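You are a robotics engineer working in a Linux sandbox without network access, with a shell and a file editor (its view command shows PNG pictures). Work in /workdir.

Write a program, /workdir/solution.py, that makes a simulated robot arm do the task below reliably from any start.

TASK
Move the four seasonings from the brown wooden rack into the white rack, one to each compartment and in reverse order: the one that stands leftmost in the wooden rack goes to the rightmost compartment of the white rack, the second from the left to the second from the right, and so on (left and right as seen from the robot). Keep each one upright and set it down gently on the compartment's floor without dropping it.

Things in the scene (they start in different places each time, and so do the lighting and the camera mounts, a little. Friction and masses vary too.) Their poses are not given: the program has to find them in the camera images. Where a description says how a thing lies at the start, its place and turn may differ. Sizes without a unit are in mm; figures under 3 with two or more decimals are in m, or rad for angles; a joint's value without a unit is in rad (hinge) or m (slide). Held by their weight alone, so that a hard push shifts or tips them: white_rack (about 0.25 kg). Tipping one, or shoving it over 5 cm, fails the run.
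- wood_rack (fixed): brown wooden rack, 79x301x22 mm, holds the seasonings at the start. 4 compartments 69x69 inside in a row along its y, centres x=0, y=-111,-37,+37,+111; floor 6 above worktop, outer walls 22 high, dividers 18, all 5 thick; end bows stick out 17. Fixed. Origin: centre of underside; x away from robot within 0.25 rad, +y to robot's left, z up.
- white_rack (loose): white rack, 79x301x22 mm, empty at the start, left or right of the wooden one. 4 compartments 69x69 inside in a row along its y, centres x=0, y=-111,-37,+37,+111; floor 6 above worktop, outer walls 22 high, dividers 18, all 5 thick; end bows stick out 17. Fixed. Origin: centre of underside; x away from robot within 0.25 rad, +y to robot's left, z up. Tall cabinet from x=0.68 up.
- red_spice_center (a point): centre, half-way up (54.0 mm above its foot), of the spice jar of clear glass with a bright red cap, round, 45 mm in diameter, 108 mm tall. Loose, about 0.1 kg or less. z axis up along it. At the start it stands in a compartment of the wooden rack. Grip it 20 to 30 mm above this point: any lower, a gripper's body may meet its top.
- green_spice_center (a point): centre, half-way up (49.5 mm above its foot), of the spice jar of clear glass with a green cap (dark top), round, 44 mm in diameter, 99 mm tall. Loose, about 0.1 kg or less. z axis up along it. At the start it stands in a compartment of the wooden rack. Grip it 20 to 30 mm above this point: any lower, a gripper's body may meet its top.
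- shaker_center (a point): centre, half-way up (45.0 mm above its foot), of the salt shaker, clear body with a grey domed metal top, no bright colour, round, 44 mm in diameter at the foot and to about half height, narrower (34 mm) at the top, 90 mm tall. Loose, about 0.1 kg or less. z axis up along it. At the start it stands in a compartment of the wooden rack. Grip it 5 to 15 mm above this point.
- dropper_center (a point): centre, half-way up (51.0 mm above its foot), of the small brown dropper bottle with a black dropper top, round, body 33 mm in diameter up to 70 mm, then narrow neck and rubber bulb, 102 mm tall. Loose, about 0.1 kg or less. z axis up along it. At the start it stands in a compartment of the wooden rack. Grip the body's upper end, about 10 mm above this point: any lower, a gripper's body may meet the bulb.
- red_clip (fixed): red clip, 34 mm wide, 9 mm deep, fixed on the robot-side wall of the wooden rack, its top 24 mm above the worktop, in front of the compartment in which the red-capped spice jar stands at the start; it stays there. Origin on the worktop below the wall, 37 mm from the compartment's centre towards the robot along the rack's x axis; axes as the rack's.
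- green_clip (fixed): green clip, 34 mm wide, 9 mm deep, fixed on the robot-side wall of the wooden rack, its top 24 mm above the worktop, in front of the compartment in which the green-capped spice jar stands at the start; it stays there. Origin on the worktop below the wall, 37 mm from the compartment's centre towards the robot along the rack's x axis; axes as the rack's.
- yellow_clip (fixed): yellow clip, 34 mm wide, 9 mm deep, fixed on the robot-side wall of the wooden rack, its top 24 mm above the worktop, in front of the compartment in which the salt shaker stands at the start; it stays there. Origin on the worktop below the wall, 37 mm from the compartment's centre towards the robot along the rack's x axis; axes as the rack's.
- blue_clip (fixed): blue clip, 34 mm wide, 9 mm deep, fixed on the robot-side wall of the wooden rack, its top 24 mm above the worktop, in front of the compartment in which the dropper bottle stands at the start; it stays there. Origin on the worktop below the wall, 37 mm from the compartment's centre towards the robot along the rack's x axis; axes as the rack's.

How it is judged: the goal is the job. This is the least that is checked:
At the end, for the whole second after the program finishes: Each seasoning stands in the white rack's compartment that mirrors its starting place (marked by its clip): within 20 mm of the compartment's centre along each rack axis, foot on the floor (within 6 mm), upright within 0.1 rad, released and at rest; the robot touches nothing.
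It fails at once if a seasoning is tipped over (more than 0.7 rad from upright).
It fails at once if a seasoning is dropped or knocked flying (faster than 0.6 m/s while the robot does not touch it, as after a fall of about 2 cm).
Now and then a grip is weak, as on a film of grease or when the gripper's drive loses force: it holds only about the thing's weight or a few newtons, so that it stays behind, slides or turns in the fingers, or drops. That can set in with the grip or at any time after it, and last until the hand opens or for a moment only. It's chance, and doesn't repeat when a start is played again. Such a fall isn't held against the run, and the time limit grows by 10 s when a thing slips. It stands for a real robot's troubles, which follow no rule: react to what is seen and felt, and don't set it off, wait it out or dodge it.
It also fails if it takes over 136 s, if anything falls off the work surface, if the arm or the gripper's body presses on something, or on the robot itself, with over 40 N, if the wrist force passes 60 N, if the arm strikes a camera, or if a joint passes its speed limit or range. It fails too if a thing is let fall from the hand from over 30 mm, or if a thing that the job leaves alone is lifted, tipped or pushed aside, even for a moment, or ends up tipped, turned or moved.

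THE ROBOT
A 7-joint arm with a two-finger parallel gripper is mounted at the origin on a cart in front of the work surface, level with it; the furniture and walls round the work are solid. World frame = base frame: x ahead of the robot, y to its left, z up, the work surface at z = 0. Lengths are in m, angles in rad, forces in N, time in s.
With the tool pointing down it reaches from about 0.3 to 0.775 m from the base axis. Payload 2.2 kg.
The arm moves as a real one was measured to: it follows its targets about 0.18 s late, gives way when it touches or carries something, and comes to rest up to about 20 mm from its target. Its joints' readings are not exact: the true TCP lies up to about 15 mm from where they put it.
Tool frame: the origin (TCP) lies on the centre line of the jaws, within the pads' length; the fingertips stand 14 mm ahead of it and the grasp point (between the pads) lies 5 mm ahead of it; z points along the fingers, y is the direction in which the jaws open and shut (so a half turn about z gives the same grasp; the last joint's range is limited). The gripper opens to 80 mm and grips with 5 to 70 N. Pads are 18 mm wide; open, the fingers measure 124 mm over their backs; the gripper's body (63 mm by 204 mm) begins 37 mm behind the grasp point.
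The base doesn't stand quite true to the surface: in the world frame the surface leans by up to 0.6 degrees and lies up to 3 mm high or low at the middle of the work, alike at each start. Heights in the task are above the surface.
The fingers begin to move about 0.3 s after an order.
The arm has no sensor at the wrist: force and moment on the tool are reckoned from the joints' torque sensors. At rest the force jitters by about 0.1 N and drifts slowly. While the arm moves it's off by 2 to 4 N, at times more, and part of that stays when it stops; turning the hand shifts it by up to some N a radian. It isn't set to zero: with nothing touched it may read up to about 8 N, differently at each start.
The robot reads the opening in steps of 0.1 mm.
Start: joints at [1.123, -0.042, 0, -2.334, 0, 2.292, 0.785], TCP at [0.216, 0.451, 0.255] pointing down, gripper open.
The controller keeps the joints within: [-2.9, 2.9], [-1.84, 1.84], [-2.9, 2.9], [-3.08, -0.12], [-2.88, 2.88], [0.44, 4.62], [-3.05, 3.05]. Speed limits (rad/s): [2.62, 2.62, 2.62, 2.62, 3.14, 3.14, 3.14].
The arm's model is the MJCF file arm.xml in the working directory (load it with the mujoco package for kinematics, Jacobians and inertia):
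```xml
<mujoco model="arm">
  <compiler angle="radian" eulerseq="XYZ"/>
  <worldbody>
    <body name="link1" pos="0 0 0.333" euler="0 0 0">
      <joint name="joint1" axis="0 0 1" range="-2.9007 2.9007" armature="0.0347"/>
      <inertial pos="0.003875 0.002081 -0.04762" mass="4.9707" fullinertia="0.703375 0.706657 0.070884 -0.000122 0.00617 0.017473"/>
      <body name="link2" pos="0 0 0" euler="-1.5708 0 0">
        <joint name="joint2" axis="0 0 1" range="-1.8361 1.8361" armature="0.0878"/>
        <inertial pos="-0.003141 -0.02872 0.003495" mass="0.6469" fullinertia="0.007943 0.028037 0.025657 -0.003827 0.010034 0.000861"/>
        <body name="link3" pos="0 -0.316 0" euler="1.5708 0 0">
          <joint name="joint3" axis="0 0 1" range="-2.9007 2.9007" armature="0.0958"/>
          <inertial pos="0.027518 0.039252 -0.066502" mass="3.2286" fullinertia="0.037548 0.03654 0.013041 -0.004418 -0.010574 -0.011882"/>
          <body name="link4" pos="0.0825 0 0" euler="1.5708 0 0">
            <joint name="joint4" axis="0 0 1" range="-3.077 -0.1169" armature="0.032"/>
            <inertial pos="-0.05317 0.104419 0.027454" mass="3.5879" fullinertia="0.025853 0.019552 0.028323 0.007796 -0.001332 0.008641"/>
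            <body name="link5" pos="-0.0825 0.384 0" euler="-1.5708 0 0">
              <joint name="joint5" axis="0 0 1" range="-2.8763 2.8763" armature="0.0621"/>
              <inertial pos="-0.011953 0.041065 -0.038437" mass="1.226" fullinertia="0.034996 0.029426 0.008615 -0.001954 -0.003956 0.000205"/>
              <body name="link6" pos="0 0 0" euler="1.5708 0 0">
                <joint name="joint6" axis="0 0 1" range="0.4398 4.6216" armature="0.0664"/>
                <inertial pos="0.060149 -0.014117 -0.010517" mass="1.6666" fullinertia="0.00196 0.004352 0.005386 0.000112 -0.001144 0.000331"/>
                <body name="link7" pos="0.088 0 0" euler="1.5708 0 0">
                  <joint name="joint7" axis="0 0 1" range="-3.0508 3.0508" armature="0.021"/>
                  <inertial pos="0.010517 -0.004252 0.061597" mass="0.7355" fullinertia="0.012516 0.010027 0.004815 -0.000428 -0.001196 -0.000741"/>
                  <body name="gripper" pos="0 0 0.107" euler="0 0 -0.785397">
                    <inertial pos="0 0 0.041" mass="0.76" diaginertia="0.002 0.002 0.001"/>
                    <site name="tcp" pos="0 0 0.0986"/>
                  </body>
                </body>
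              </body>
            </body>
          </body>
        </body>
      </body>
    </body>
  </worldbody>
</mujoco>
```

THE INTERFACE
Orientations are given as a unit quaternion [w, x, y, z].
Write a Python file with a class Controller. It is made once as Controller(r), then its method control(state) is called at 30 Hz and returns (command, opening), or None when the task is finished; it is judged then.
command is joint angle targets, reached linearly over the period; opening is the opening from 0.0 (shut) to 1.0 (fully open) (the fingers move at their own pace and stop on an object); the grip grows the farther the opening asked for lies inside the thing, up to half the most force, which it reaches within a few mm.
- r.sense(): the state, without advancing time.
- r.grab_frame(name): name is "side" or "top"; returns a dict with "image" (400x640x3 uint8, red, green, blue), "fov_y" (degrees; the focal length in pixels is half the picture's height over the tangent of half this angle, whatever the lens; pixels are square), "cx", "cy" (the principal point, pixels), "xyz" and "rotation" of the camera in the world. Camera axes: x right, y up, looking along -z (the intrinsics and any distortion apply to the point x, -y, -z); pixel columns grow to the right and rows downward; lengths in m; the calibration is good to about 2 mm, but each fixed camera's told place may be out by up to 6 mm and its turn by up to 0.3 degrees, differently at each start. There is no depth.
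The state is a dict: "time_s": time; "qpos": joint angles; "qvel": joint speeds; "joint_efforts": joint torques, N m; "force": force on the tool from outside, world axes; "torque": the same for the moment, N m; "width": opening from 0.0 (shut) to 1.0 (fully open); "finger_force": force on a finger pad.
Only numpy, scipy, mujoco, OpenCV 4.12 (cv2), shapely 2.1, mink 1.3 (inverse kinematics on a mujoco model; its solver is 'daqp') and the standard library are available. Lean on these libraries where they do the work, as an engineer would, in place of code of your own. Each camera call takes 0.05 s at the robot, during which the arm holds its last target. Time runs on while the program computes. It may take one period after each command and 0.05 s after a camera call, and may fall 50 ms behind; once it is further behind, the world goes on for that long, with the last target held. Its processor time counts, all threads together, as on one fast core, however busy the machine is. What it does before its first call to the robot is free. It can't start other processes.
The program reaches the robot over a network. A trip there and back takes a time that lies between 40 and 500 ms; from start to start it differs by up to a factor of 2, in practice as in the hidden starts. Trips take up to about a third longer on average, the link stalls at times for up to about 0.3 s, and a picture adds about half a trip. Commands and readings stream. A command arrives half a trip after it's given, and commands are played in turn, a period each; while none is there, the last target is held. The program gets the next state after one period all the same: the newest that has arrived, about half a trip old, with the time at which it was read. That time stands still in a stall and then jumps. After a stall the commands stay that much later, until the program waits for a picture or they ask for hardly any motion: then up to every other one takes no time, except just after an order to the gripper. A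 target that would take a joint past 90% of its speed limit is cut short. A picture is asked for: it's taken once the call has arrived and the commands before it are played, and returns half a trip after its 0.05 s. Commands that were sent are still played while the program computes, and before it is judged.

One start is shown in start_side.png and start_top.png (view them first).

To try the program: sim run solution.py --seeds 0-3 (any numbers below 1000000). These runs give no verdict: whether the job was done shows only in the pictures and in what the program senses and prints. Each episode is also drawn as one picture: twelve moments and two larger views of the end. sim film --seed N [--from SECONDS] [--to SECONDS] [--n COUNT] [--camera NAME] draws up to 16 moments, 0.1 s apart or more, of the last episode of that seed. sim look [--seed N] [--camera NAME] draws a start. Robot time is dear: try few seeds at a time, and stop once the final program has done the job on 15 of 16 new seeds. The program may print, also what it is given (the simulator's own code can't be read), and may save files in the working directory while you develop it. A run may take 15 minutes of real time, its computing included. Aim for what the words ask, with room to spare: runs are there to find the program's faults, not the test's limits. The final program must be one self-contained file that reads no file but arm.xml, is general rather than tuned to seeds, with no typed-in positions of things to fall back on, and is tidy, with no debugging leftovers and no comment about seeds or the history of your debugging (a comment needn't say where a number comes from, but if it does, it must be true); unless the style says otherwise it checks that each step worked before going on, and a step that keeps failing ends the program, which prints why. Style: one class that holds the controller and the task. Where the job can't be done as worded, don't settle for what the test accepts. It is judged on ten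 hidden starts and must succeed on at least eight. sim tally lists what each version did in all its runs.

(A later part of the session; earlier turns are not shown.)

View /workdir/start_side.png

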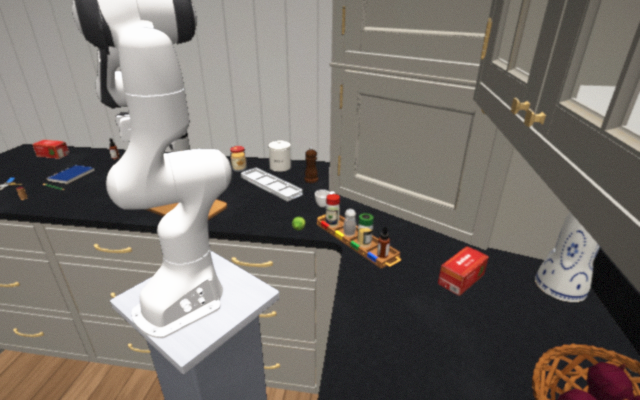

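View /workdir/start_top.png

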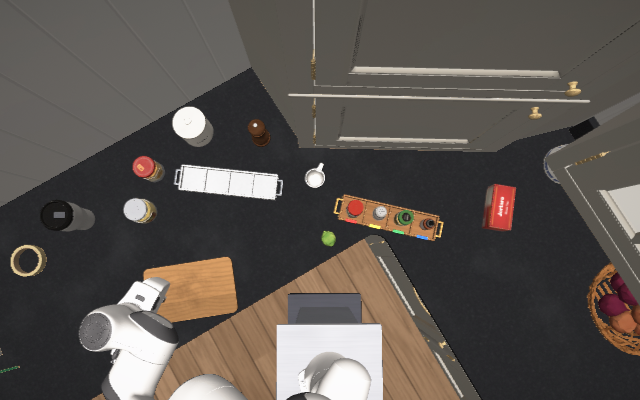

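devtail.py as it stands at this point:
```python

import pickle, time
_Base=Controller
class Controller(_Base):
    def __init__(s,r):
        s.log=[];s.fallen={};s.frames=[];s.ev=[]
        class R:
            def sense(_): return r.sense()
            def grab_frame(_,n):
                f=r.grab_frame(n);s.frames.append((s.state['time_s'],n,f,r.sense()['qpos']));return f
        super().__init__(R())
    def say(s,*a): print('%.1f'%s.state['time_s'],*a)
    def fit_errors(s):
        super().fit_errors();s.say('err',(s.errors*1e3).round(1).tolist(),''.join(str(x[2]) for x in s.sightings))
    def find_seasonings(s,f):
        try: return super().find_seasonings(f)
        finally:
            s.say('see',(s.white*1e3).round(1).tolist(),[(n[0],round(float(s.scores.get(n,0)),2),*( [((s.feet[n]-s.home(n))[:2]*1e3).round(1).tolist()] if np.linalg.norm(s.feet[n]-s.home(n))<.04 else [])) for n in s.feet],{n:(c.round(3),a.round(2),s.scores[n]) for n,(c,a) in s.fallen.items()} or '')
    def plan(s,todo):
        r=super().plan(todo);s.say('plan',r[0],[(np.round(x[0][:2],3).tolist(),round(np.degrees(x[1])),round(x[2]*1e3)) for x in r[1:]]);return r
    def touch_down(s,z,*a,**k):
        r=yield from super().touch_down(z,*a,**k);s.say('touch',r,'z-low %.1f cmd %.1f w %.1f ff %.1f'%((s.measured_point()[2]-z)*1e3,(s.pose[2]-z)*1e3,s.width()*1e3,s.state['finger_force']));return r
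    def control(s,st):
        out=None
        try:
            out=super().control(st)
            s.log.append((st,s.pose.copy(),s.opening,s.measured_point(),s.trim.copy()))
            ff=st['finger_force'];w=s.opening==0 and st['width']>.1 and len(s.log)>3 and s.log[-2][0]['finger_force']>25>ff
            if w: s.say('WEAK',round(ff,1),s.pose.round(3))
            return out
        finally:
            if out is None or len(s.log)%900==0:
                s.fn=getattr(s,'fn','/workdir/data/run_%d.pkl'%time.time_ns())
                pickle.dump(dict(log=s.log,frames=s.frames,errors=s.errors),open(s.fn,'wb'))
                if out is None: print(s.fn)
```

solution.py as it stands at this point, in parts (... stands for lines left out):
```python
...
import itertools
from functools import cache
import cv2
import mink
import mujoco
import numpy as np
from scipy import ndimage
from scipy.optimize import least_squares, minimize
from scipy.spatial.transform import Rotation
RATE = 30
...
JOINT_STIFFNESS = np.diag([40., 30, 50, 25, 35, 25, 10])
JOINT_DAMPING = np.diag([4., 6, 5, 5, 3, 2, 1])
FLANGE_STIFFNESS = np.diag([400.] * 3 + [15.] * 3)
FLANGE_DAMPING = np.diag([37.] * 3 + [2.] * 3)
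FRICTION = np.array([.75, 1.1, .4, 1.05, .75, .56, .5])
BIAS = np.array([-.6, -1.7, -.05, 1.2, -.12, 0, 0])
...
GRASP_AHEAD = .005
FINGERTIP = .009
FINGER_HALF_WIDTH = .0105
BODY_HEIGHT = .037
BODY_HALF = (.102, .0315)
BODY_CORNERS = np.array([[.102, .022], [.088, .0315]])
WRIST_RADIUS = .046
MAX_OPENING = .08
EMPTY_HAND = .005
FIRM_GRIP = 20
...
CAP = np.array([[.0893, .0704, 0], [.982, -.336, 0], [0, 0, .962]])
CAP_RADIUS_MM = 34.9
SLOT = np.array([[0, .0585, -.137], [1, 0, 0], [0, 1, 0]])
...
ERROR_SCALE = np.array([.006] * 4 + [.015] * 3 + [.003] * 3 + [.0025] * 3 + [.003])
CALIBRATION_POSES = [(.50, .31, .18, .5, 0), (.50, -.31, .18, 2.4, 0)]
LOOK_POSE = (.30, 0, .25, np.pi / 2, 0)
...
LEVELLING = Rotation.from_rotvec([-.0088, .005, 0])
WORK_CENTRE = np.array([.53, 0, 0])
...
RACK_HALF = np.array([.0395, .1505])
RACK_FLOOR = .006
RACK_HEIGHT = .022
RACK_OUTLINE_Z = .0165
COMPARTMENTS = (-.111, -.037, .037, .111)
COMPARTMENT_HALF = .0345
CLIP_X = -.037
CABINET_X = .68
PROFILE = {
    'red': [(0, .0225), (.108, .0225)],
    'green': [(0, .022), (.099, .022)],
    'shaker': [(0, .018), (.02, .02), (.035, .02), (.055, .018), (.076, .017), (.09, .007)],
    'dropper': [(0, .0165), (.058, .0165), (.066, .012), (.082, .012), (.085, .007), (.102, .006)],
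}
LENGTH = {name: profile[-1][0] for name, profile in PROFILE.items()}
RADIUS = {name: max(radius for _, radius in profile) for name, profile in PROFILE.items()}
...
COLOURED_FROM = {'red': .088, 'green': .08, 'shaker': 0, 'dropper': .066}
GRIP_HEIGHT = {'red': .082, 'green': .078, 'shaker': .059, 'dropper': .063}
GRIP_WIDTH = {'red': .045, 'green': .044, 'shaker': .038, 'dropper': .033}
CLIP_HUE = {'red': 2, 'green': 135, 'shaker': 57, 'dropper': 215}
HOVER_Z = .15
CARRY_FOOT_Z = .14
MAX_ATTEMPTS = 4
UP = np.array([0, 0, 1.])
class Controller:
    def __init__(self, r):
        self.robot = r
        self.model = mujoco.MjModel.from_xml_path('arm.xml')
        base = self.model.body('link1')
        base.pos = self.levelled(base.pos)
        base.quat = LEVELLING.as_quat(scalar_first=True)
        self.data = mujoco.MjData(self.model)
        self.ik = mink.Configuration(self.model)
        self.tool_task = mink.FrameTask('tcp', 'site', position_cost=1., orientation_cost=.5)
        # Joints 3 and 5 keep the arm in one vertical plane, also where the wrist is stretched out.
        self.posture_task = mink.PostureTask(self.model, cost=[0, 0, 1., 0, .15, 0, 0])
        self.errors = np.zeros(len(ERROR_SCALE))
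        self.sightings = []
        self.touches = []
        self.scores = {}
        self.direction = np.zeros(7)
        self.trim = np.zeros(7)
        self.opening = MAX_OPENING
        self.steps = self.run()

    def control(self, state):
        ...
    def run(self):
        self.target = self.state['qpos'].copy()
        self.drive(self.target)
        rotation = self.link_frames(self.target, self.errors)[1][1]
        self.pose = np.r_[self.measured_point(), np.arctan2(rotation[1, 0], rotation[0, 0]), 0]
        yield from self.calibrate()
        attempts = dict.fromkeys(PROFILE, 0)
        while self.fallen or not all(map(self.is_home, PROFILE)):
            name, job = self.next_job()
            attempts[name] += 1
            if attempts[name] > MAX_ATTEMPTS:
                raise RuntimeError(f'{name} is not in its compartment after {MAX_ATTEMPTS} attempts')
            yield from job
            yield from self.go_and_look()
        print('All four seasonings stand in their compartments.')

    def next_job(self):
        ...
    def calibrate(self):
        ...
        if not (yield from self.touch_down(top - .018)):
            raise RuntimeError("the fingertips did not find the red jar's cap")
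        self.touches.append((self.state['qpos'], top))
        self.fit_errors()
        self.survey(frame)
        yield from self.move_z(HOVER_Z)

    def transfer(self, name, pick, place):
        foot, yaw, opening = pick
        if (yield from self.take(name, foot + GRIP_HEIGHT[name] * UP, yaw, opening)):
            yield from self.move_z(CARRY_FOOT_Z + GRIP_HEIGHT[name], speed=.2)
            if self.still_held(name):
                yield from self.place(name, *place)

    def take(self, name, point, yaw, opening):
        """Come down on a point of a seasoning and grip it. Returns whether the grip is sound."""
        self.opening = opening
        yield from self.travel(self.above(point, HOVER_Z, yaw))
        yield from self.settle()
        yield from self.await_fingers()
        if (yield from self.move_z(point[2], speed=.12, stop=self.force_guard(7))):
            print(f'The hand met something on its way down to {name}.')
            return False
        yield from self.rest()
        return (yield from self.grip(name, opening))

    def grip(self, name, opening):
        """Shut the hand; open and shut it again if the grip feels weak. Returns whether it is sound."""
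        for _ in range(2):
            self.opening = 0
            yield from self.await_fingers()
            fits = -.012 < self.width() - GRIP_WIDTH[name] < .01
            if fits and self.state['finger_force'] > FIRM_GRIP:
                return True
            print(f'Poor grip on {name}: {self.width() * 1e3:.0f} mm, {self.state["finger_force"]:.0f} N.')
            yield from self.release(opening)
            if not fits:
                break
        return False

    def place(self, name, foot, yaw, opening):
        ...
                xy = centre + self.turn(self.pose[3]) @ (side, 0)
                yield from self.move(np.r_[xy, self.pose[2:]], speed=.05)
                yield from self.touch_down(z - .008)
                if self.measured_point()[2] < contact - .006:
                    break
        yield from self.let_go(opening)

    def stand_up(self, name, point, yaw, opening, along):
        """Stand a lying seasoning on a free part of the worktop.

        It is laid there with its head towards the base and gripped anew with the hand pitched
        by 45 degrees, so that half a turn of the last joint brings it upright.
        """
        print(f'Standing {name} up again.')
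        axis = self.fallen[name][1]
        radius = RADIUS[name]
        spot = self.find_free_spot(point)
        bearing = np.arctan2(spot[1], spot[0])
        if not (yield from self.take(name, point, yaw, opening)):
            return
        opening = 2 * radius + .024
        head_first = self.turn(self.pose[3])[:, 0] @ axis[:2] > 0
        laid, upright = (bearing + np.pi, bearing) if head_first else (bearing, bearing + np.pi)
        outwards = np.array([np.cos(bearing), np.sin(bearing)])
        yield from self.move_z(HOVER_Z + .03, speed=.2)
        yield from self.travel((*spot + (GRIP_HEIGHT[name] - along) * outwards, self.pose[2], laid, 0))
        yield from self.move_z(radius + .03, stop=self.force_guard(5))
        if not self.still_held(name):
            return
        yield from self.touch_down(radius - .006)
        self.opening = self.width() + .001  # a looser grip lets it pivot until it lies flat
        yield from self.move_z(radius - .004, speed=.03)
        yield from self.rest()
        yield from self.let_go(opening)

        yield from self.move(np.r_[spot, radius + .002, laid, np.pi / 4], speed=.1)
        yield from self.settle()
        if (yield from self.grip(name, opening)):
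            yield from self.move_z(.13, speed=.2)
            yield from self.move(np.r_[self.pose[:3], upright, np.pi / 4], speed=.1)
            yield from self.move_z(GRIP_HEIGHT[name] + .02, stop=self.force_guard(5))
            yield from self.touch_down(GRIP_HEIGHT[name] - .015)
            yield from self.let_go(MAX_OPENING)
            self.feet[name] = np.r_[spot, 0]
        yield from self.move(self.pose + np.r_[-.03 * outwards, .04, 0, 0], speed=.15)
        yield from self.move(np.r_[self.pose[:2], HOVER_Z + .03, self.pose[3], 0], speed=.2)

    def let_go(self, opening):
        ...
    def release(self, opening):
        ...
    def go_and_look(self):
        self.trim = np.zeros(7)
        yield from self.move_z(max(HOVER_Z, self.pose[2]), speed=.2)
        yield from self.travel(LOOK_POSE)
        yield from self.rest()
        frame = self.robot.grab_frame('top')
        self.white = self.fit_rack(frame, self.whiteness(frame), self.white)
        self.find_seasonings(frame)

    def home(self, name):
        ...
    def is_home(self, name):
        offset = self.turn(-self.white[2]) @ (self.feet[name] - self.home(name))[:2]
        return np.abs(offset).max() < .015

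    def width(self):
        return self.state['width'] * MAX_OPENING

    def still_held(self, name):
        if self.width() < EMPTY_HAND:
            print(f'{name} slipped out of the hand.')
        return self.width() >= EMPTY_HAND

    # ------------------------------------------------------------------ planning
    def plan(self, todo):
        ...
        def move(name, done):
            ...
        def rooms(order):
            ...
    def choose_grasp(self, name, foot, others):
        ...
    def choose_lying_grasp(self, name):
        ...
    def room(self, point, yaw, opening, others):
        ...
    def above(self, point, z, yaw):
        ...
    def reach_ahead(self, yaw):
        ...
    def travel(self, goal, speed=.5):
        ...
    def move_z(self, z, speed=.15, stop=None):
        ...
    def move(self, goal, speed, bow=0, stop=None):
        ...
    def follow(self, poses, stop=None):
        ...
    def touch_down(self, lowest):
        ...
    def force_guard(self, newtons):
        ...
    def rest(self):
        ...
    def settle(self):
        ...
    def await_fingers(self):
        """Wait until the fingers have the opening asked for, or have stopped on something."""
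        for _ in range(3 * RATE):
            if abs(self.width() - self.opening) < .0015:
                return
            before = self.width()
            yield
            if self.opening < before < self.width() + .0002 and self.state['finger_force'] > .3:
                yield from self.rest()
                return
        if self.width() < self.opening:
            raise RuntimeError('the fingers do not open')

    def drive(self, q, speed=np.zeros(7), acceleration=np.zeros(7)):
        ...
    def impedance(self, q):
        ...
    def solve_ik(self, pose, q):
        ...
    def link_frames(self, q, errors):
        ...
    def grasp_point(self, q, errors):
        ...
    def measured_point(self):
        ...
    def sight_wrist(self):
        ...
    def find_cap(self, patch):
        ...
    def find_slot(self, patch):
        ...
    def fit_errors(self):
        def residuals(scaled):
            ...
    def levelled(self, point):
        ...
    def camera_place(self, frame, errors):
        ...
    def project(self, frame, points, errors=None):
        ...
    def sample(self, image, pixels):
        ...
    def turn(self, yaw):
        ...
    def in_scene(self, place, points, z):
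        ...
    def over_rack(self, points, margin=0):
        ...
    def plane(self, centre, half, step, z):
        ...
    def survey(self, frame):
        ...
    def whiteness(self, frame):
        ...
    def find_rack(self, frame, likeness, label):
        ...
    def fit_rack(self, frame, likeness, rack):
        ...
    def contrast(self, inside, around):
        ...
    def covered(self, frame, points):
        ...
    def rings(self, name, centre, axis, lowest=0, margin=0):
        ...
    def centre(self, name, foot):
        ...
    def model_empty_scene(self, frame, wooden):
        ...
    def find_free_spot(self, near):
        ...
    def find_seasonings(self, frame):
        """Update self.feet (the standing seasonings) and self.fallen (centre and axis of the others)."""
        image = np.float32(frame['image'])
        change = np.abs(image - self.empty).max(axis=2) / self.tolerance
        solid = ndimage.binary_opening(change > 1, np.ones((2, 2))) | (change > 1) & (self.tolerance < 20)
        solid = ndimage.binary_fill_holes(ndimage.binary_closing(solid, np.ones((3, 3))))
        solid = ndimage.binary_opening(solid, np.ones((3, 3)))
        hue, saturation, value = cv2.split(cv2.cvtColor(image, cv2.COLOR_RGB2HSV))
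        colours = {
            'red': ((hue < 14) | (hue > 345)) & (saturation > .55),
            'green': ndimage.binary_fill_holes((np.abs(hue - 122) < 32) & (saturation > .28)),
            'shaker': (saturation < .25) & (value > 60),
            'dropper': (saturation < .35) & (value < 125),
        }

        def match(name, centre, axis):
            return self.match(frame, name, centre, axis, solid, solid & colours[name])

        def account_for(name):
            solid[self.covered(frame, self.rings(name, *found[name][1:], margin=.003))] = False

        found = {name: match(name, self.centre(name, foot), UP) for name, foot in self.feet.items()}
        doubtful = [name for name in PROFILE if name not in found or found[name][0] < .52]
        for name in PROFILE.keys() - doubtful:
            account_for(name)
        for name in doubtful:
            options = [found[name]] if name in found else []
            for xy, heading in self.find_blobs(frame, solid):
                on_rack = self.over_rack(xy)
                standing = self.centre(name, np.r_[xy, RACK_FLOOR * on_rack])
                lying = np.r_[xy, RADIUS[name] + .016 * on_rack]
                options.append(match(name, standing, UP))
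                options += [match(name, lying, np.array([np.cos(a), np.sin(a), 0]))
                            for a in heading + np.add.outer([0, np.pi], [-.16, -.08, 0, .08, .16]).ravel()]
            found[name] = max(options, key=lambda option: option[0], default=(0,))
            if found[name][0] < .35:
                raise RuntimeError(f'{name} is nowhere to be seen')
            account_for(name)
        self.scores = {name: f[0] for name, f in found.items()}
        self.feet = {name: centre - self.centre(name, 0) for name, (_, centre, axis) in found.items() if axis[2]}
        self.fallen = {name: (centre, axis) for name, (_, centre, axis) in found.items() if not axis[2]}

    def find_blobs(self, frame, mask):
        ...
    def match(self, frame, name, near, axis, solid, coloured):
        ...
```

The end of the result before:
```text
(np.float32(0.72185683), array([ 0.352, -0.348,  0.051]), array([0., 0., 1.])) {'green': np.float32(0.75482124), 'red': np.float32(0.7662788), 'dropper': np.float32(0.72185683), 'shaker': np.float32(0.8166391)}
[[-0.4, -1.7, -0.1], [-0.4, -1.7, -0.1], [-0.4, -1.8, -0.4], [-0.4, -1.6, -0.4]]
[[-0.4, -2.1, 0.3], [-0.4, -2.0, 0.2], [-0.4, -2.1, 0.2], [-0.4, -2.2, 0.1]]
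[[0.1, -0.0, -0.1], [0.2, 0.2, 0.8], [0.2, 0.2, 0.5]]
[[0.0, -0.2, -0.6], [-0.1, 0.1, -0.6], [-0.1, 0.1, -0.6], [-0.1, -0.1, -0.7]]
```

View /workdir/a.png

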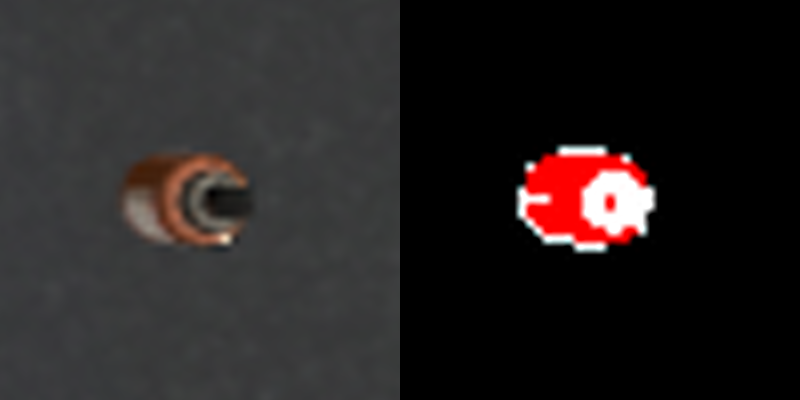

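```bash
cd /workdir; python - <<'E'
s=open('solution.py').read()
def R(a,b):
    global s
    assert a in s,a
    s=s.replace(a,b)
def F(name,nxt,new):
    global s
    a=s.index('    def %s('%name);b=s.index(nxt,a+10) if nxt else len(s);s=s[:a]+new+s[b:]
F('transfer','    def take','''    def transfer(self, name, pick, place):
        """Move a standing seasoning. pick and place are each (foot, yaw, opening)."""
        foot, yaw, opening = pick
        if not (yield from self.take(name, foot + GRIP_HEIGHT[name] * UP, yaw, opening)):
            return
        if (yield from self.move_z(CARRY_FOOT_Z + GRIP_HEIGHT[name], speed=.2, stop=self.grip_is_weak)):
            print(f'The grip on {name} gave way while lifting: putting it back.')
            yield from self.rest()
        else:
            foot, yaw, opening = place
            yield from self.travel(self.above(foot, self.pose[2], yaw))
            yield from self.settle()
            self.feet[name] = foot
        if self.still_held(name):
            yield from self.set_down(name, foot, opening)

''')
F('place','    def stand_up','''    def set_down(self, name, foot, opening):
        """Lower the held seasoning until it stands on the floor, and let go."""
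        z = foot[2] + GRIP_HEIGHT[name]
        yield from self.move_z(min(z + .03, self.pose[2]), stop=self.force_guard(5))
        yield from self.touch_down(z - .008)
        contact = self.measured_point()[2]
        if contact > z + .008 and self.still_held(name):
            # The seasoning has either slid down in the fingers, or swung in them and met a wall.
            # In the second case it goes lower a little to one side.
            centre = self.pose[:2].copy()
            for side in (.007, -.007, 0):
                yield from self.move_z(contact + .004)
                xy = centre + self.turn(self.pose[3]) @ (side, 0)
                yield from self.move(np.r_[xy, self.pose[2:]], speed=.05)
                yield from self.touch_down(z - .008)
                if self.measured_point()[2] < contact - .006:
                    break
        yield from self.let_go(opening)

''')
R("if fits and self.state['finger_force'] > FIRM_GRIP:","if fits and not self.grip_is_weak():")
R("    def still_held(","""    def grip_is_weak(self):
        return self.state['finger_force'] < FIRM_GRIP

    def still_held(""")
R("if self.width() < self.opening:","if self.width() < self.opening - .01:")
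R("""        self.white = self.fit_rack(frame, self.whiteness(frame), self.white)
""","""        # The first, unobstructed view of the white rack stands unless the rack has clearly moved.
        white = self.fit_rack(frame, self.whiteness(frame), self.white)
        if np.abs((white - self.white) * (1, 1, RACK_HALF[1])).max() > .003:
            self.white = white
""")
R("        self.scores = {name: f[0] for name, f in found.items()}\n","")
R("        self.scores = {}\n","")
R("""        self.pose = np.r_[self.measured_point(), np.arctan2""","""        self.pose = np.r_[self.measured_point(), np.arctan2""")
open('solution.py','w').write(s)
d=open('devtail.py').read()
d=d.replace("    def find_seasonings(s,f):\n","""    def match(s,*a):
        r=super().match(*a);s.scores[a[1]]=max(s.scores.get(a[1],0),float(r[0]));return r
    def find_seasonings(s,f):
        s.scores={}
""").replace("s.scores[n])","s.scores.get(n))")
open('devtail.py','w').write(d)
open('droptail.py','w').write('''    def travel(s,goal,speed=.5):
        go=s.opening==0 and s.width()>.02 and s.cur==DROP and not getattr(s,'dropped',0);y0=s.pose[1]
        for _ in super().travel(goal,speed):
            if go and (s.pose[1]-y0)/(goal[1]-y0)>FRAC: s.opening=.06;s.dropped=1
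            yield
        if go: s.opening=0;yield from s.await_fingers();s.say('dropped')
    cur=None
    def take(s,name,*a):
        r=yield from super().take(name,*a);s.cur=name;return r
''')
E
cat solution.py; awk 'length>120' solution.py
```

```text
"""Move four seasonings from the wooden rack to the white rack, in reverse order.

The arm first calibrates itself against the top camera. It then repeats: look at
the scene, plan the remaining moves, carry out the first one. Lengths are in m.
A hand pose is (x, y, z, yaw, pitch) of the grasp point, with z above the worktop.
At yaw 0 the jaws open along y. At pitch 0 the fingers point down; pitch turns them
away from the base.
"""
import itertools
from functools import cache

import cv2
import mink
import mujoco
import numpy as np
from scipy import ndimage
from scipy.optimize import least_squares, minimize
from scipy.spatial.transform import Rotation

RATE = 30

# The arm's drive: joint plus flange impedance, with dry friction and a steady bias.
JOINT_STIFFNESS = np.diag([40., 30, 50, 25, 35, 25, 10])
JOINT_DAMPING = np.diag([4., 6, 5, 5, 3, 2, 1])
FLANGE_STIFFNESS = np.diag([400.] * 3 + [15.] * 3)
FLANGE_DAMPING = np.diag([37.] * 3 + [2.] * 3)
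FRICTION = np.array([.75, 1.1, .4, 1.05, .75, .56, .5])
BIAS = np.array([-.6, -1.7, -.05, 1.2, -.12, 0, 0])

# The hand. Heights are measured back from the grasp point.
GRASP_AHEAD = .005
FINGERTIP = .009
FINGER_HALF_WIDTH = .0105
BODY_HEIGHT = .037
BODY_HALF = (.102, .0315)
BODY_CORNERS = np.array([[.102, .022], [.088, .0315]])
WRIST_RADIUS = .046
MAX_OPENING = .08
EMPTY_HAND = .005
FIRM_GRIP = 20

# Dark marks on the wrist, as (centre, first axis, second axis): the oval cap in
# link 6's frame (the axes make it a circle) and the slot in the tool frame.
CAP = np.array([[.0893, .0704, 0], [.982, -.336, 0], [0, 0, .962]])
CAP_RADIUS_MM = 34.9
SLOT = np.array([[0, .0585, -.137], [1, 0, 0], [0, 1, 0]])
# Expected size of the errors: joint readings, camera place, camera turn, worktop height.
ERROR_SCALE = np.array([.006] * 4 + [.015] * 3 + [.003] * 3 + [.0025] * 3 + [.003])
CALIBRATION_POSES = [(.50, .31, .18, .5, 0), (.50, -.31, .18, 2.4, 0)]
LOOK_POSE = (.30, 0, .25, np.pi / 2, 0)

# Undoes the worktop's lean against the base, which is the same at every start (measured by touch).
LEVELLING = Rotation.from_rotvec([-.0088, .005, 0])
WORK_CENTRE = np.array([.53, 0, 0])

# The scene. A profile lists (height, radius) from the foot up.
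RACK_HALF = np.array([.0395, .1505])
RACK_FLOOR = .006
RACK_HEIGHT = .022
RACK_OUTLINE_Z = .0165
COMPARTMENTS = (-.111, -.037, .037, .111)
COMPARTMENT_HALF = .0345
CLIP_X = -.037
CABINET_X = .68
PROFILE = {
    'red': [(0, .0225), (.108, .0225)],
    'green': [(0, .022), (.099, .022)],
    'shaker': [(0, .018), (.02, .02), (.035, .02), (.055, .018), (.076, .017), (.09, .007)],
    'dropper': [(0, .0165), (.058, .0165), (.066, .012), (.082, .012), (.085, .007), (.102, .006)],
}
LENGTH = {name: profile[-1][0] for name, profile in PROFILE.items()}
RADIUS = {name: max(radius for _, radius in profile) for name, profile in PROFILE.items()}
# Height from which upwards each seasoning has its telling colour.
COLOURED_FROM = {'red': .088, 'green': .08, 'shaker': 0, 'dropper': .066}
GRIP_HEIGHT = {'red': .082, 'green': .078, 'shaker': .059, 'dropper': .063}
GRIP_WIDTH = {'red': .045, 'green': .044, 'shaker': .038, 'dropper': .033}
CLIP_HUE = {'red': 2, 'green': 135, 'shaker': 57, 'dropper': 215}
HOVER_Z = .15
CARRY_FOOT_Z = .14
MAX_ATTEMPTS = 4
UP = np.array([0, 0, 1.])


class Controller:
    def __init__(self, r):
        self.robot = r
        self.model = mujoco.MjModel.from_xml_path('arm.xml')
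        base = self.model.body('link1')
        base.pos = self.levelled(base.pos)
        base.quat = LEVELLING.as_quat(scalar_first=True)
        self.data = mujoco.MjData(self.model)
        self.ik = mink.Configuration(self.model)
        self.tool_task = mink.FrameTask('tcp', 'site', position_cost=1., orientation_cost=.5)
        # Joints 3 and 5 keep the arm in one vertical plane, also where the wrist is stretched out.
        self.posture_task = mink.PostureTask(self.model, cost=[0, 0, 1., 0, .15, 0, 0])
        self.errors = np.zeros(len(ERROR_SCALE))
        self.sightings = []
        self.touches = []
        self.direction = np.zeros(7)
        self.trim = np.zeros(7)
        self.opening = MAX_OPENING
        self.steps = self.run()

    def control(self, state):
        self.state = state
        try:
            next(self.steps)
        except StopIteration:
            return None
        except RuntimeError as error:
            print('Giving up:', error)
            return None
        return self.command, self.opening / MAX_OPENING

    # ------------------------------------------------------------------ the task

    def run(self):
        self.target = self.state['qpos'].copy()
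        self.drive(self.target)
        rotation = self.link_frames(self.target, self.errors)[1][1]
        self.pose = np.r_[self.measured_point(), np.arctan2(rotation[1, 0], rotation[0, 0]), 0]
        yield from self.calibrate()
        attempts = dict.fromkeys(PROFILE, 0)
        while self.fallen or not all(map(self.is_home, PROFILE)):
            name, job = self.next_job()
            attempts[name] += 1
            if attempts[name] > MAX_ATTEMPTS:
                raise RuntimeError(f'{name} is not in its compartment after {MAX_ATTEMPTS} attempts')
            yield from job
            yield from self.go_and_look()
        print('All four seasonings stand in their compartments.')

    def next_job(self):
        """Stand up a fallen seasoning if the hand can get at it; otherwise move a standing one."""
        for name in self.fallen:
            grasp = self.choose_lying_grasp(name)
            if grasp:
                return name, self.stand_up(name, *grasp)
        todo = [name for name in self.feet if not self.is_home(name) and all(
            np.linalg.norm((centre - self.home(name))[:2]) > .085 for centre, _ in self.fallen.values())]
        if not todo:
            raise RuntimeError(f'the hand has no room to pick up the fallen {", ".join(self.fallen)}')
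        name, pick, place = self.plan(todo)
        return name, self.transfer(name, pick, place)

    def calibrate(self):
        """Fit the arm's and the camera's errors to sightings of the wrist and one touch."""
        self.sight_wrist()
        for pose in CALIBRATION_POSES + [LOOK_POSE]:
            yield from self.travel(pose)
            yield from self.rest()
            frame = self.sight_wrist()
        if len(self.sightings) < 5:
            raise RuntimeError('the marks on the wrist are not seen well enough to calibrate')
        self.fit_errors()
        self.survey(frame)

        self.opening = 0
        foot, yaw, _ = self.choose_grasp('red', self.feet['red'], {})[1]
        top = foot[2] + LENGTH['red'] + FINGERTIP
        yield from self.travel(self.above(foot, HOVER_Z, yaw))
        yield from self.move_z(top + .012)
        yield from self.rest()
        if not (yield from self.touch_down(top - .018)):
            raise RuntimeError("the fingertips did not find the red jar's cap")
        self.touches.append((self.state['qpos'], top))
        self.fit_errors()
        self.survey(frame)
        yield from self.move_z(HOVER_Z)

    def transfer(self, name, pick, place):
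        """Move a standing seasoning. pick and place are each (foot, yaw, opening)."""
        foot, yaw, opening = pick
        if not (yield from self.take(name, foot + GRIP_HEIGHT[name] * UP, yaw, opening)):
            return
        if (yield from self.move_z(CARRY_FOOT_Z + GRIP_HEIGHT[name], speed=.2, stop=self.grip_is_weak)):
            print(f'The grip on {name} gave way while lifting: putting it back.')
            yield from self.rest()
        else:
            foot, yaw, opening = place
            yield from self.travel(self.above(foot, self.pose[2], yaw))
            yield from self.settle()
            self.feet[name] = foot
        if self.still_held(name):
            yield from self.set_down(name, foot, opening)

    def take(self, name, point, yaw, opening):
        """Come down on a point of a seasoning and grip it. Returns whether the grip is sound."""
        self.opening = opening
        yield from self.travel(self.above(point, HOVER_Z, yaw))
        yield from self.settle()
        yield from self.await_fingers()
        if (yield from self.move_z(point[2], speed=.12, stop=self.force_guard(7))):
            print(f'The hand met something on its way down to {name}.')
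            return False
        yield from self.rest()
        return (yield from self.grip(name, opening))

    def grip(self, name, opening):
        """Shut the hand; open and shut it again if the grip feels weak. Returns whether it is sound."""
        for _ in range(2):
            self.opening = 0
            yield from self.await_fingers()
            fits = -.012 < self.width() - GRIP_WIDTH[name] < .01
            if fits and not self.grip_is_weak():
                return True
            print(f'Poor grip on {name}: {self.width() * 1e3:.0f} mm, {self.state["finger_force"]:.0f} N.')
            yield from self.release(opening)
            if not fits:
                break
        return False

    def set_down(self, name, foot, opening):
        """Lower the held seasoning until it stands on the floor, and let go."""
        z = foot[2] + GRIP_HEIGHT[name]
        yield from self.move_z(min(z + .03, self.pose[2]), stop=self.force_guard(5))
        yield from self.touch_down(z - .008)
        contact = self.measured_point()[2]
        if contact > z + .008 and self.still_held(name):
            # The seasoning has either slid down in the fingers, or swung in them and met a wall.
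            # In the second case it goes lower a little to one side.
            centre = self.pose[:2].copy()
            for side in (.007, -.007, 0):
                yield from self.move_z(contact + .004)
                xy = centre + self.turn(self.pose[3]) @ (side, 0)
                yield from self.move(np.r_[xy, self.pose[2:]], speed=.05)
                yield from self.touch_down(z - .008)
                if self.measured_point()[2] < contact - .006:
                    break
        yield from self.let_go(opening)

    def stand_up(self, name, point, yaw, opening, along):
        """Stand a lying seasoning on a free part of the worktop.

        It is laid there with its head towards the base and gripped anew with the hand pitched
        by 45 degrees, so that half a turn of the last joint brings it upright.
        """
        print(f'Standing {name} up again.')
        axis = self.fallen[name][1]
        radius = RADIUS[name]
        spot = self.find_free_spot(point)
        bearing = np.arctan2(spot[1], spot[0])
        if not (yield from self.take(name, point, yaw, opening)):
            return
        opening = 2 * radius + .024
        head_first = self.turn(self.pose[3])[:, 0] @ axis[:2] > 0
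        laid, upright = (bearing + np.pi, bearing) if head_first else (bearing, bearing + np.pi)
        outwards = np.array([np.cos(bearing), np.sin(bearing)])
        yield from self.move_z(HOVER_Z + .03, speed=.2)
        yield from self.travel((*spot + (GRIP_HEIGHT[name] - along) * outwards, self.pose[2], laid, 0))
        yield from self.move_z(radius + .03, stop=self.force_guard(5))
        if not self.still_held(name):
            return
        yield from self.touch_down(radius - .006)
        self.opening = self.width() + .001  # a looser grip lets it pivot until it lies flat
        yield from self.move_z(radius - .004, speed=.03)
        yield from self.rest()
        yield from self.let_go(opening)

        yield from self.move(np.r_[spot, radius + .002, laid, np.pi / 4], speed=.1)
        yield from self.settle()
        if (yield from self.grip(name, opening)):
            yield from self.move_z(.13, speed=.2)
            yield from self.move(np.r_[self.pose[:3], upright, np.pi / 4], speed=.1)
            yield from self.move_z(GRIP_HEIGHT[name] + .02, stop=self.force_guard(5))
            yield from self.touch_down(GRIP_HEIGHT[name] - .015)
            yield from self.let_go(MAX_OPENING)
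            self.feet[name] = np.r_[spot, 0]
        yield from self.move(self.pose + np.r_[-.03 * outwards, .04, 0, 0], speed=.15)
        yield from self.move(np.r_[self.pose[:2], HOVER_Z + .03, self.pose[3], 0], speed=.2)

    def let_go(self, opening):
        """Stop pressing down, then open."""
        yield from self.move_z(self.measured_point()[2] - .001)
        yield from self.release(opening)

    def release(self, opening):
        self.opening = opening
        yield from self.await_fingers()

    def go_and_look(self):
        self.trim = np.zeros(7)
        yield from self.move_z(max(HOVER_Z, self.pose[2]), speed=.2)
        yield from self.travel(LOOK_POSE)
        yield from self.rest()
        frame = self.robot.grab_frame('top')
        # The first, unobstructed view of the white rack stands unless the rack has clearly moved.
        white = self.fit_rack(frame, self.whiteness(frame), self.white)
        if np.abs((white - self.white) * (1, 1, RACK_HALF[1])).max() > .003:
            self.white = white
        self.find_seasonings(frame)

    def home(self, name):
        """The middle of the floor of the white compartment that mirrors the seasoning's clip."""
        return self.in_scene(self.white, (0, -self.start_y[name]), RACK_FLOOR)

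    def is_home(self, name):
        offset = self.turn(-self.white[2]) @ (self.feet[name] - self.home(name))[:2]
        return np.abs(offset).max() < .015

    def width(self):
        return self.state['width'] * MAX_OPENING

    def grip_is_weak(self):
        return self.state['finger_force'] < FIRM_GRIP

    def still_held(self, name):
        if self.width() < EMPTY_HAND:
            print(f'{name} slipped out of the hand.')
        return self.width() >= EMPTY_HAND

    # ------------------------------------------------------------------ planning

    def plan(self, todo):
        """First move of the order of moves that leaves the hand the most room."""
        @cache
        def move(name, done):
            others = {n: self.home(n) if n in done else self.feet[n] for n in self.feet if n != name}
            room, pick = self.choose_grasp(name, self.feet[name], others)
            places = []
            for shift in (0, .005):
                foot = self.home(name) - np.r_[self.turn(self.white[2])[:, 0] * shift, 0]
                clearance, place = self.choose_grasp(name, foot, others)
                places.append((min(clearance, COMPARTMENT_HALF - RADIUS[name] - shift), place))
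            place_room, place = max(places, key=lambda option: option[0])
            return room, place_room, pick, place

        def rooms(order):
            return sorted(round(room, 3) for k, name in enumerate(order)
                          for room in move(name, frozenset(order[:k]))[:2])

        name = max(itertools.permutations(todo), key=rooms)[0]
        return name, *move(name, frozenset())[2:]

    def choose_grasp(self, name, foot, others):
        """Room, and the (foot, yaw, opening) that leaves the hand the most of it."""
< truncated lines 337-554 >
...space(0, 2 * np.pi, 60, endpoint=False)
        rays = np.c_[np.cos(angles), np.sin(angles)]
        radii = CAP_RADIUS_MM + np.arange(-5.5, 4.5, .25)
        values = ndimage.map_coordinates(patch, (centre + radii[:, None, None] * rays).T[::-1], order=1)
        dark, bright = np.median(values[:, :4]), values.max(axis=1)
        edges = radii[np.argmax(values > (dark + bright[:, None]) / 2, axis=1)]
        seen = bright > dark + 35
        if score < .45 or seen.sum() < 30:
            return None
        fit = least_squares(lambda x: (rays @ x[:2] + x[2] - edges)[seen], [0, 0, CAP_RADIUS_MM],
                            loss='soft_l1', f_scale=.5)
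        return centre + fit.x[:2]

    def find_slot(self, patch):
        """Centre of the dark slot, wholly surrounded by white, in a patch of 1 mm pixels, or None."""
        template = np.pad(np.zeros((11, 21), np.float32), ((5, 5), (6, 6)), constant_values=1)
        _, score, _, (u, v) = cv2.minMaxLoc(cv2.matchTemplate(patch, template, cv2.TM_CCOEFF_NORMED))
        window = patch[v:v + 21, u:u + 33]
        border = np.r_[window[0], window[-1], window[:, 0], window[:, -1]]
        white = np.median(border)
        if score < .8 or border.min() < .7 * white:
            return None
        moments = cv2.moments(np.maximum(.85 * white - window, 0))
        return np.array([u + moments['m10'] / moments['m00'], v + moments['m01'] / moments['m00']])

    def fit_errors(self):
        def residuals(scaled):
            errors = scaled * ERROR_SCALE
            terms = [scaled]
            for frame, q, link, point, pixel in self.sightings:
                origin, rotation = self.link_frames(q, errors)[link]
                terms.append((self.project(frame, origin + rotation @ point, errors) - pixel) / .15)
            for q, height in self.touches:
                terms.append([(self.grasp_point(q, errors)[2] - height) / .0005])
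            return np.concatenate(terms)

        fit = least_squares(residuals, self.errors / ERROR_SCALE, loss='soft_l1', f_scale=3)
        self.errors = fit.x * ERROR_SCALE
        self.pose = np.r_[self.grasp_point(self.target, self.errors), self.pose[3:]]

    # ------------------------------------------------------------------ vision

    def levelled(self, point):
        return WORK_CENTRE + LEVELLING.apply(point - WORK_CENTRE)

    def camera_place(self, frame, errors):
        return self.levelled(frame['xyz']) + errors[7:10] - errors[13] * UP

    def project(self, frame, points, errors=None):
        """Pixels at which points of the scene appear."""
        errors = self.errors if errors is None else errors
        told = Rotation.from_quat(frame['rotation'], scalar_first=True)
        rotation = Rotation.from_rotvec(errors[10:13]) * LEVELLING * told
        local = (points - self.camera_place(frame, errors)) @ rotation.as_matrix() * [1, -1, -1]
        focal = frame['image'].shape[0] / 2 / np.tan(np.radians(frame['fov_y']) / 2)
        return local[..., :2] / local[..., 2:] * focal + [frame['cx'], frame['cy']]

    def sample(self, image, pixels):
        return cv2.remap(image, np.float32(pixels), None, cv2.INTER_LINEAR)

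    def turn(self, yaw):
        return np.array([[np.cos(yaw), -np.sin(yaw)], [np.sin(yaw), np.cos(yaw)]])

    def in_scene(self, place, points, z):
        """Scene points at height z from (x, y) in the frame of a place (x, y, yaw)."""
        xy = place[:2] + np.asarray(points) @ self.turn(place[2]).T
        return np.concatenate([xy, np.full_like(xy[..., :1], z)], axis=-1)

    def over_rack(self, points, margin=0):
        return np.any([(np.abs((points[..., :2] - rack[:2]) @ self.turn(rack[2])) < RACK_HALF + margin).all(axis=-1)
                       for rack in (self.wood, self.white)], axis=0)

    def plane(self, centre, half, step, z):
        """A grid of scene points at height z; rows run along x and columns along y."""
        xs, ys = (c + np.arange(-round(h / step), round(h / step) + 1) * step for c, h in zip(centre, half))
        return np.dstack(np.broadcast_arrays(xs[:, None], ys, z))

    def survey(self, frame):
        """Find the racks, read the clips, and find the seasonings."""
        hue, saturation, value = cv2.split(cv2.cvtColor(np.float32(frame['image']), cv2.COLOR_RGB2HSV))
        self.white = self.find_rack(frame, self.whiteness(frame), 'white')
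        wooden = (np.abs(hue - 26) < 9) & (saturation > .42) & (value > 85)
        self.wood = self.find_rack(frame, np.float32(wooden), 'wooden')

        spots = self.plane((CLIP_X, 0), (.003, .012), .002, 0)[..., :2].reshape(-1, 2)
        clips = self.project(frame, self.in_scene(self.wood, [spots + (0, y) for y in COMPARTMENTS], .024))
        match = {}
        for name, clip_hue in CLIP_HUE.items():
            coloured = (np.abs((hue - clip_hue + 180) % 360 - 180) < 16) & (saturation > .25) & (value > 130)
            match[name] = self.sample(np.float32(coloured), clips).mean(axis=1)
        order = max(itertools.permutations(PROFILE), key=lambda o: sum(match[n][k] for k, n in enumerate(o)))
        if sum(match[n][k] > .3 for k, n in enumerate(order)) < 3:
            raise RuntimeError('the clips on the wooden rack cannot be read')
        self.start_y = dict(zip(order, COMPARTMENTS))
        self.feet = {name: self.in_scene(self.wood, (0, y), RACK_FLOOR) for name, y in self.start_y.items()}
        self.model_empty_scene(frame, wooden)
        self.find_seasonings(frame)
        if self.fallen:
            raise RuntimeError('not all seasonings are seen standing in the wooden rack')

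    def whiteness(self, frame):
        return np.clip((np.float32(frame['image']).min(axis=2) - 70) / 100, 0, 1)

    def find_rack(self, frame, likeness, label):
        """(x, y, yaw) of the rack-sized rectangle whose outline best bounds a colour."""
        grid = self.plane(WORK_CENTRE[:2], (.25, .6), .003, RACK_OUTLINE_Z)
        view = self.sample(likeness, self.project(frame, grid))
        local = self.plane((0, 0), (.1, .18), .003, 0)[..., :2]
        candidates = []
        for yaw in np.arange(-.3, .31, .03):
            outside = (np.abs(local @ self.turn(yaw)) - RACK_HALF).max(axis=2)
            scores = cv2.filter2D(view, -1, self.contrast((outside < 0) & (outside > -.012),
                                                          (outside > 0) & (outside < .012)))
            candidates.append((scores.max(), *grid.reshape(-1, 3)[scores.argmax(), :2], yaw))
        score, *rack = max(candidates)
        if score < .4:
            raise RuntimeError(f'the {label} rack is not in view')
        return self.fit_rack(frame, likeness, np.array(rack))

    def fit_rack(self, frame, likeness, rack):
        """Refine a rack's (x, y, yaw)."""
        local = self.plane((0, 0), RACK_HALF + .006, .001, 0)[..., :2]
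        outside = (np.abs(local) - RACK_HALF).max(axis=2)
        band = np.abs(outside) < .005
        points, weights = local[band][None], np.sign(outside[band].round(4))
        scale = np.array([.001, .001, .005])
        fit = minimize(lambda x: self.sample(likeness, self.project(
            frame, self.in_scene(rack + x * scale, points, RACK_OUTLINE_Z)))[0] @ weights, np.zeros(3), method='Nelder-Mead',
            options={'initial_simplex': np.eye(4, 3), 'xatol': .1, 'fatol': 5})
        return rack + fit.x * scale

    def contrast(self, inside, around):
        """A filter giving the mean over one mask less the mean over another."""
        return np.float32(inside / inside.sum() - around / around.sum())

    def covered(self, frame, points):
        """The pixels inside the convex outline of some points."""
        hull = cv2.convexHull(np.int32(self.project(frame, points).reshape(-1, 2).round()))
        return cv2.fillConvexPoly(np.zeros(frame['image'].shape[:2], np.uint8), hull, 1) > 0

    def rings(self, name, centre, axis, lowest=0, margin=0):
        """Rings of points round a seasoning, from a height upwards."""
        heights, radii = np.transpose(PROFILE[name])
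        levels = np.r_[lowest, heights[heights > lowest]]
        side = np.cross(axis, (1, 0, 0) if axis[2] else UP)
        angles = np.linspace(0, 2 * np.pi, 32, endpoint=False)
        circle = np.outer(np.cos(angles), side) + np.outer(np.sin(angles), np.cross(axis, side))
        return np.array([centre + (h - heights[-1] / 2) * axis + (np.interp(h, heights, radii) + margin) * circle
                         for h in levels])

    def centre(self, name, foot):
        return foot + LENGTH[name] / 2 * UP

    def model_empty_scene(self, frame, wooden):
        """Paint the seasonings out of the picture, and note how far each pixel may differ from it."""
        corners = np.array([(1, 1), (1, -1), (-1, 1), (-1, -1)]) * RACK_HALF
        rack = self.covered(frame, self.in_scene(self.wood, corners, RACK_HEIGHT))
        around = ndimage.binary_dilation(rack, iterations=12) & ~rack
        hidden = np.any([self.covered(frame, self.rings(name, self.centre(name, foot), UP, margin=.011))
                         for name, foot in self.feet.items()], axis=0)
        self.scene = frame
        self.empty = np.float32(frame['image'])
        worktop_colour = np.percentile(self.empty[around], 35, axis=0)
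        self.empty[hidden & rack] = np.median(self.empty[rack & wooden], axis=0)
        self.empty[hidden & ~rack] = worktop_colour
        self.worktop = np.abs(self.empty - worktop_colour).max(axis=2) < 18
        edges = cv2.morphologyEx(self.empty, cv2.MORPH_GRADIENT, np.ones((3, 3))).max(axis=2)
        self.tolerance = np.where(hidden, 35, 9) + .3 * edges

    def find_free_spot(self, near):
        """The (x, y) nearest to a point at which the worktop is bare for the hand's length all round."""
        grid = self.plane((.4, 0), (.35, .8), .005, 0)
        bare = self.sample(np.float32(self.worktop), self.project(self.scene, grid)) > .5
        for thing in [*self.feet.values(), *(centre for centre, _ in self.fallen.values())]:
            bare &= np.linalg.norm((grid - thing)[..., :2], axis=2) > .03
        room = ndimage.distance_transform_edt(np.pad(bare, 1))[1:-1, 1:-1] * .005
        reach = np.linalg.norm(grid, axis=2)
        spots = grid[(room > BODY_HALF[0] + .015) & (reach > .56) & (reach < .66)]
        if not len(spots):
            raise RuntimeError('there is no free spot on which to stand a fallen seasoning up')
        return spots[np.linalg.norm(spots - near, axis=1).argmin(), :2]

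    def find_seasonings(self, frame):
        """Update self.feet (the standing seasonings) and self.fallen (centre and axis of the others)."""
        image = np.float32(frame['image'])
        change = np.abs(image - self.empty).max(axis=2) / self.tolerance
        solid = ndimage.binary_opening(change > 1, np.ones((2, 2))) | (change > 1) & (self.tolerance < 20)
        solid = ndimage.binary_fill_holes(ndimage.binary_closing(solid, np.ones((3, 3))))
        solid = ndimage.binary_opening(solid, np.ones((3, 3)))
        hue, saturation, value = cv2.split(cv2.cvtColor(image, cv2.COLOR_RGB2HSV))
        colours = {
            'red': ((hue < 14) | (hue > 345)) & (saturation > .55),
            'green': ndimage.binary_fill_holes((np.abs(hue - 122) < 32) & (saturation > .28)),
            'shaker': (saturation < .25) & (value > 60),
            'dropper': (saturation < .35) & (value < 125),
        }

        def match(name, centre, axis):
            return self.match(frame, name, centre, axis, solid, solid & colours[name])

        def account_for(name):
            solid[self.covered(frame, self.rings(name, *found[name][1:], margin=.003))] = False

        found = {name: match(name, self.centre(name, foot), UP) for name, foot in self.feet.items()}
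        doubtful = [name for name in PROFILE if name not in found or found[name][0] < .52]
        for name in PROFILE.keys() - doubtful:
            account_for(name)
        for name in doubtful:
            options = [found[name]] if name in found else []
            for xy, heading in self.find_blobs(frame, solid):
                on_rack = self.over_rack(xy)
                standing = self.centre(name, np.r_[xy, RACK_FLOOR * on_rack])
                lying = np.r_[xy, RADIUS[name] + .016 * on_rack]
                options.append(match(name, standing, UP))
                options += [match(name, lying, np.array([np.cos(a), np.sin(a), 0]))
                            for a in heading + np.add.outer([0, np.pi], [-.16, -.08, 0, .08, .16]).ravel()]
            found[name] = max(options, key=lambda option: option[0], default=(0,))
            if found[name][0] < .35:
                raise RuntimeError(f'{name} is nowhere to be seen')
            account_for(name)
        self.feet = {name: centre - self.centre(name, 0) for name, (_, centre, axis) in found.items() if axis[2]}
        self.fallen = {name: (centre, axis) for name, (_, centre, axis) in found.items() if not axis[2]}

    def find_blobs(self, frame, mask):
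        """(x, y) and long direction of the five largest patches of a mask that could be a seasoning within reach."""
        grid = self.plane((.43, 0), (.27, .65), .002, .035)
        labels, count = ndimage.label(self.sample(np.float32(mask), self.project(frame, grid)) > .5)
        blobs = sorted((grid[labels == k] for k in range(1, count + 1)), key=len, reverse=True)
        for blob in blobs[:5]:
            if len(blob) > 120:
                dx, dy = np.linalg.eigh(np.cov(blob[:, :2].T))[1][:, 1]
                yield blob[:, :2].mean(axis=0), np.arctan2(dy, dx)

    def match(self, frame, name, near, axis, solid, coloured):
        """(score, centre, axis) of the best fit within 25 mm of a seasoning's outline and coloured part."""
        camera = self.camera_place(frame, self.errors)
        pixels = self.project(frame, self.plane(near[:2], (.1, .1), .001, near[2]))
        scores = 0
        for mask, lowest in ((solid, 0), (coloured, COLOURED_FROM[name])):
            rays = self.rings(name, near, axis, lowest) - camera
            flat = camera + rays * (near[2] - camera[2]) / rays[..., 2:] - near
            corners = np.int32(((flat[..., 1::-1] * 1000 + 75) * 16).round())
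            shape = np.zeros((151, 151), np.uint8)
            for pair in zip(corners, corners[1:]):
                cv2.fillConvexPoly(shape, cv2.convexHull(np.vstack(pair)), 1, shift=4)
            inward, outward = (cv2.distanceTransform(m, cv2.DIST_L2, 5) for m in (shape, 1 - shape))
            kernel = self.contrast((inward > 0) & (inward < 9), (outward > 0) & (outward < 7))
            scores = scores + cv2.matchTemplate(self.sample(np.float32(mask), pixels), kernel, cv2.TM_CCORR) / 2
        row, column = np.unravel_index(scores.argmax(), scores.shape)
        return scores.max(), near + np.array([row - 25, column - 25, 0]) * .001, axis
            frame, self.in_scene(rack + x * scale, points, RACK_OUTLINE_Z)))[0] @ weights, np.zeros(3), method='Nelder-Mead',
```

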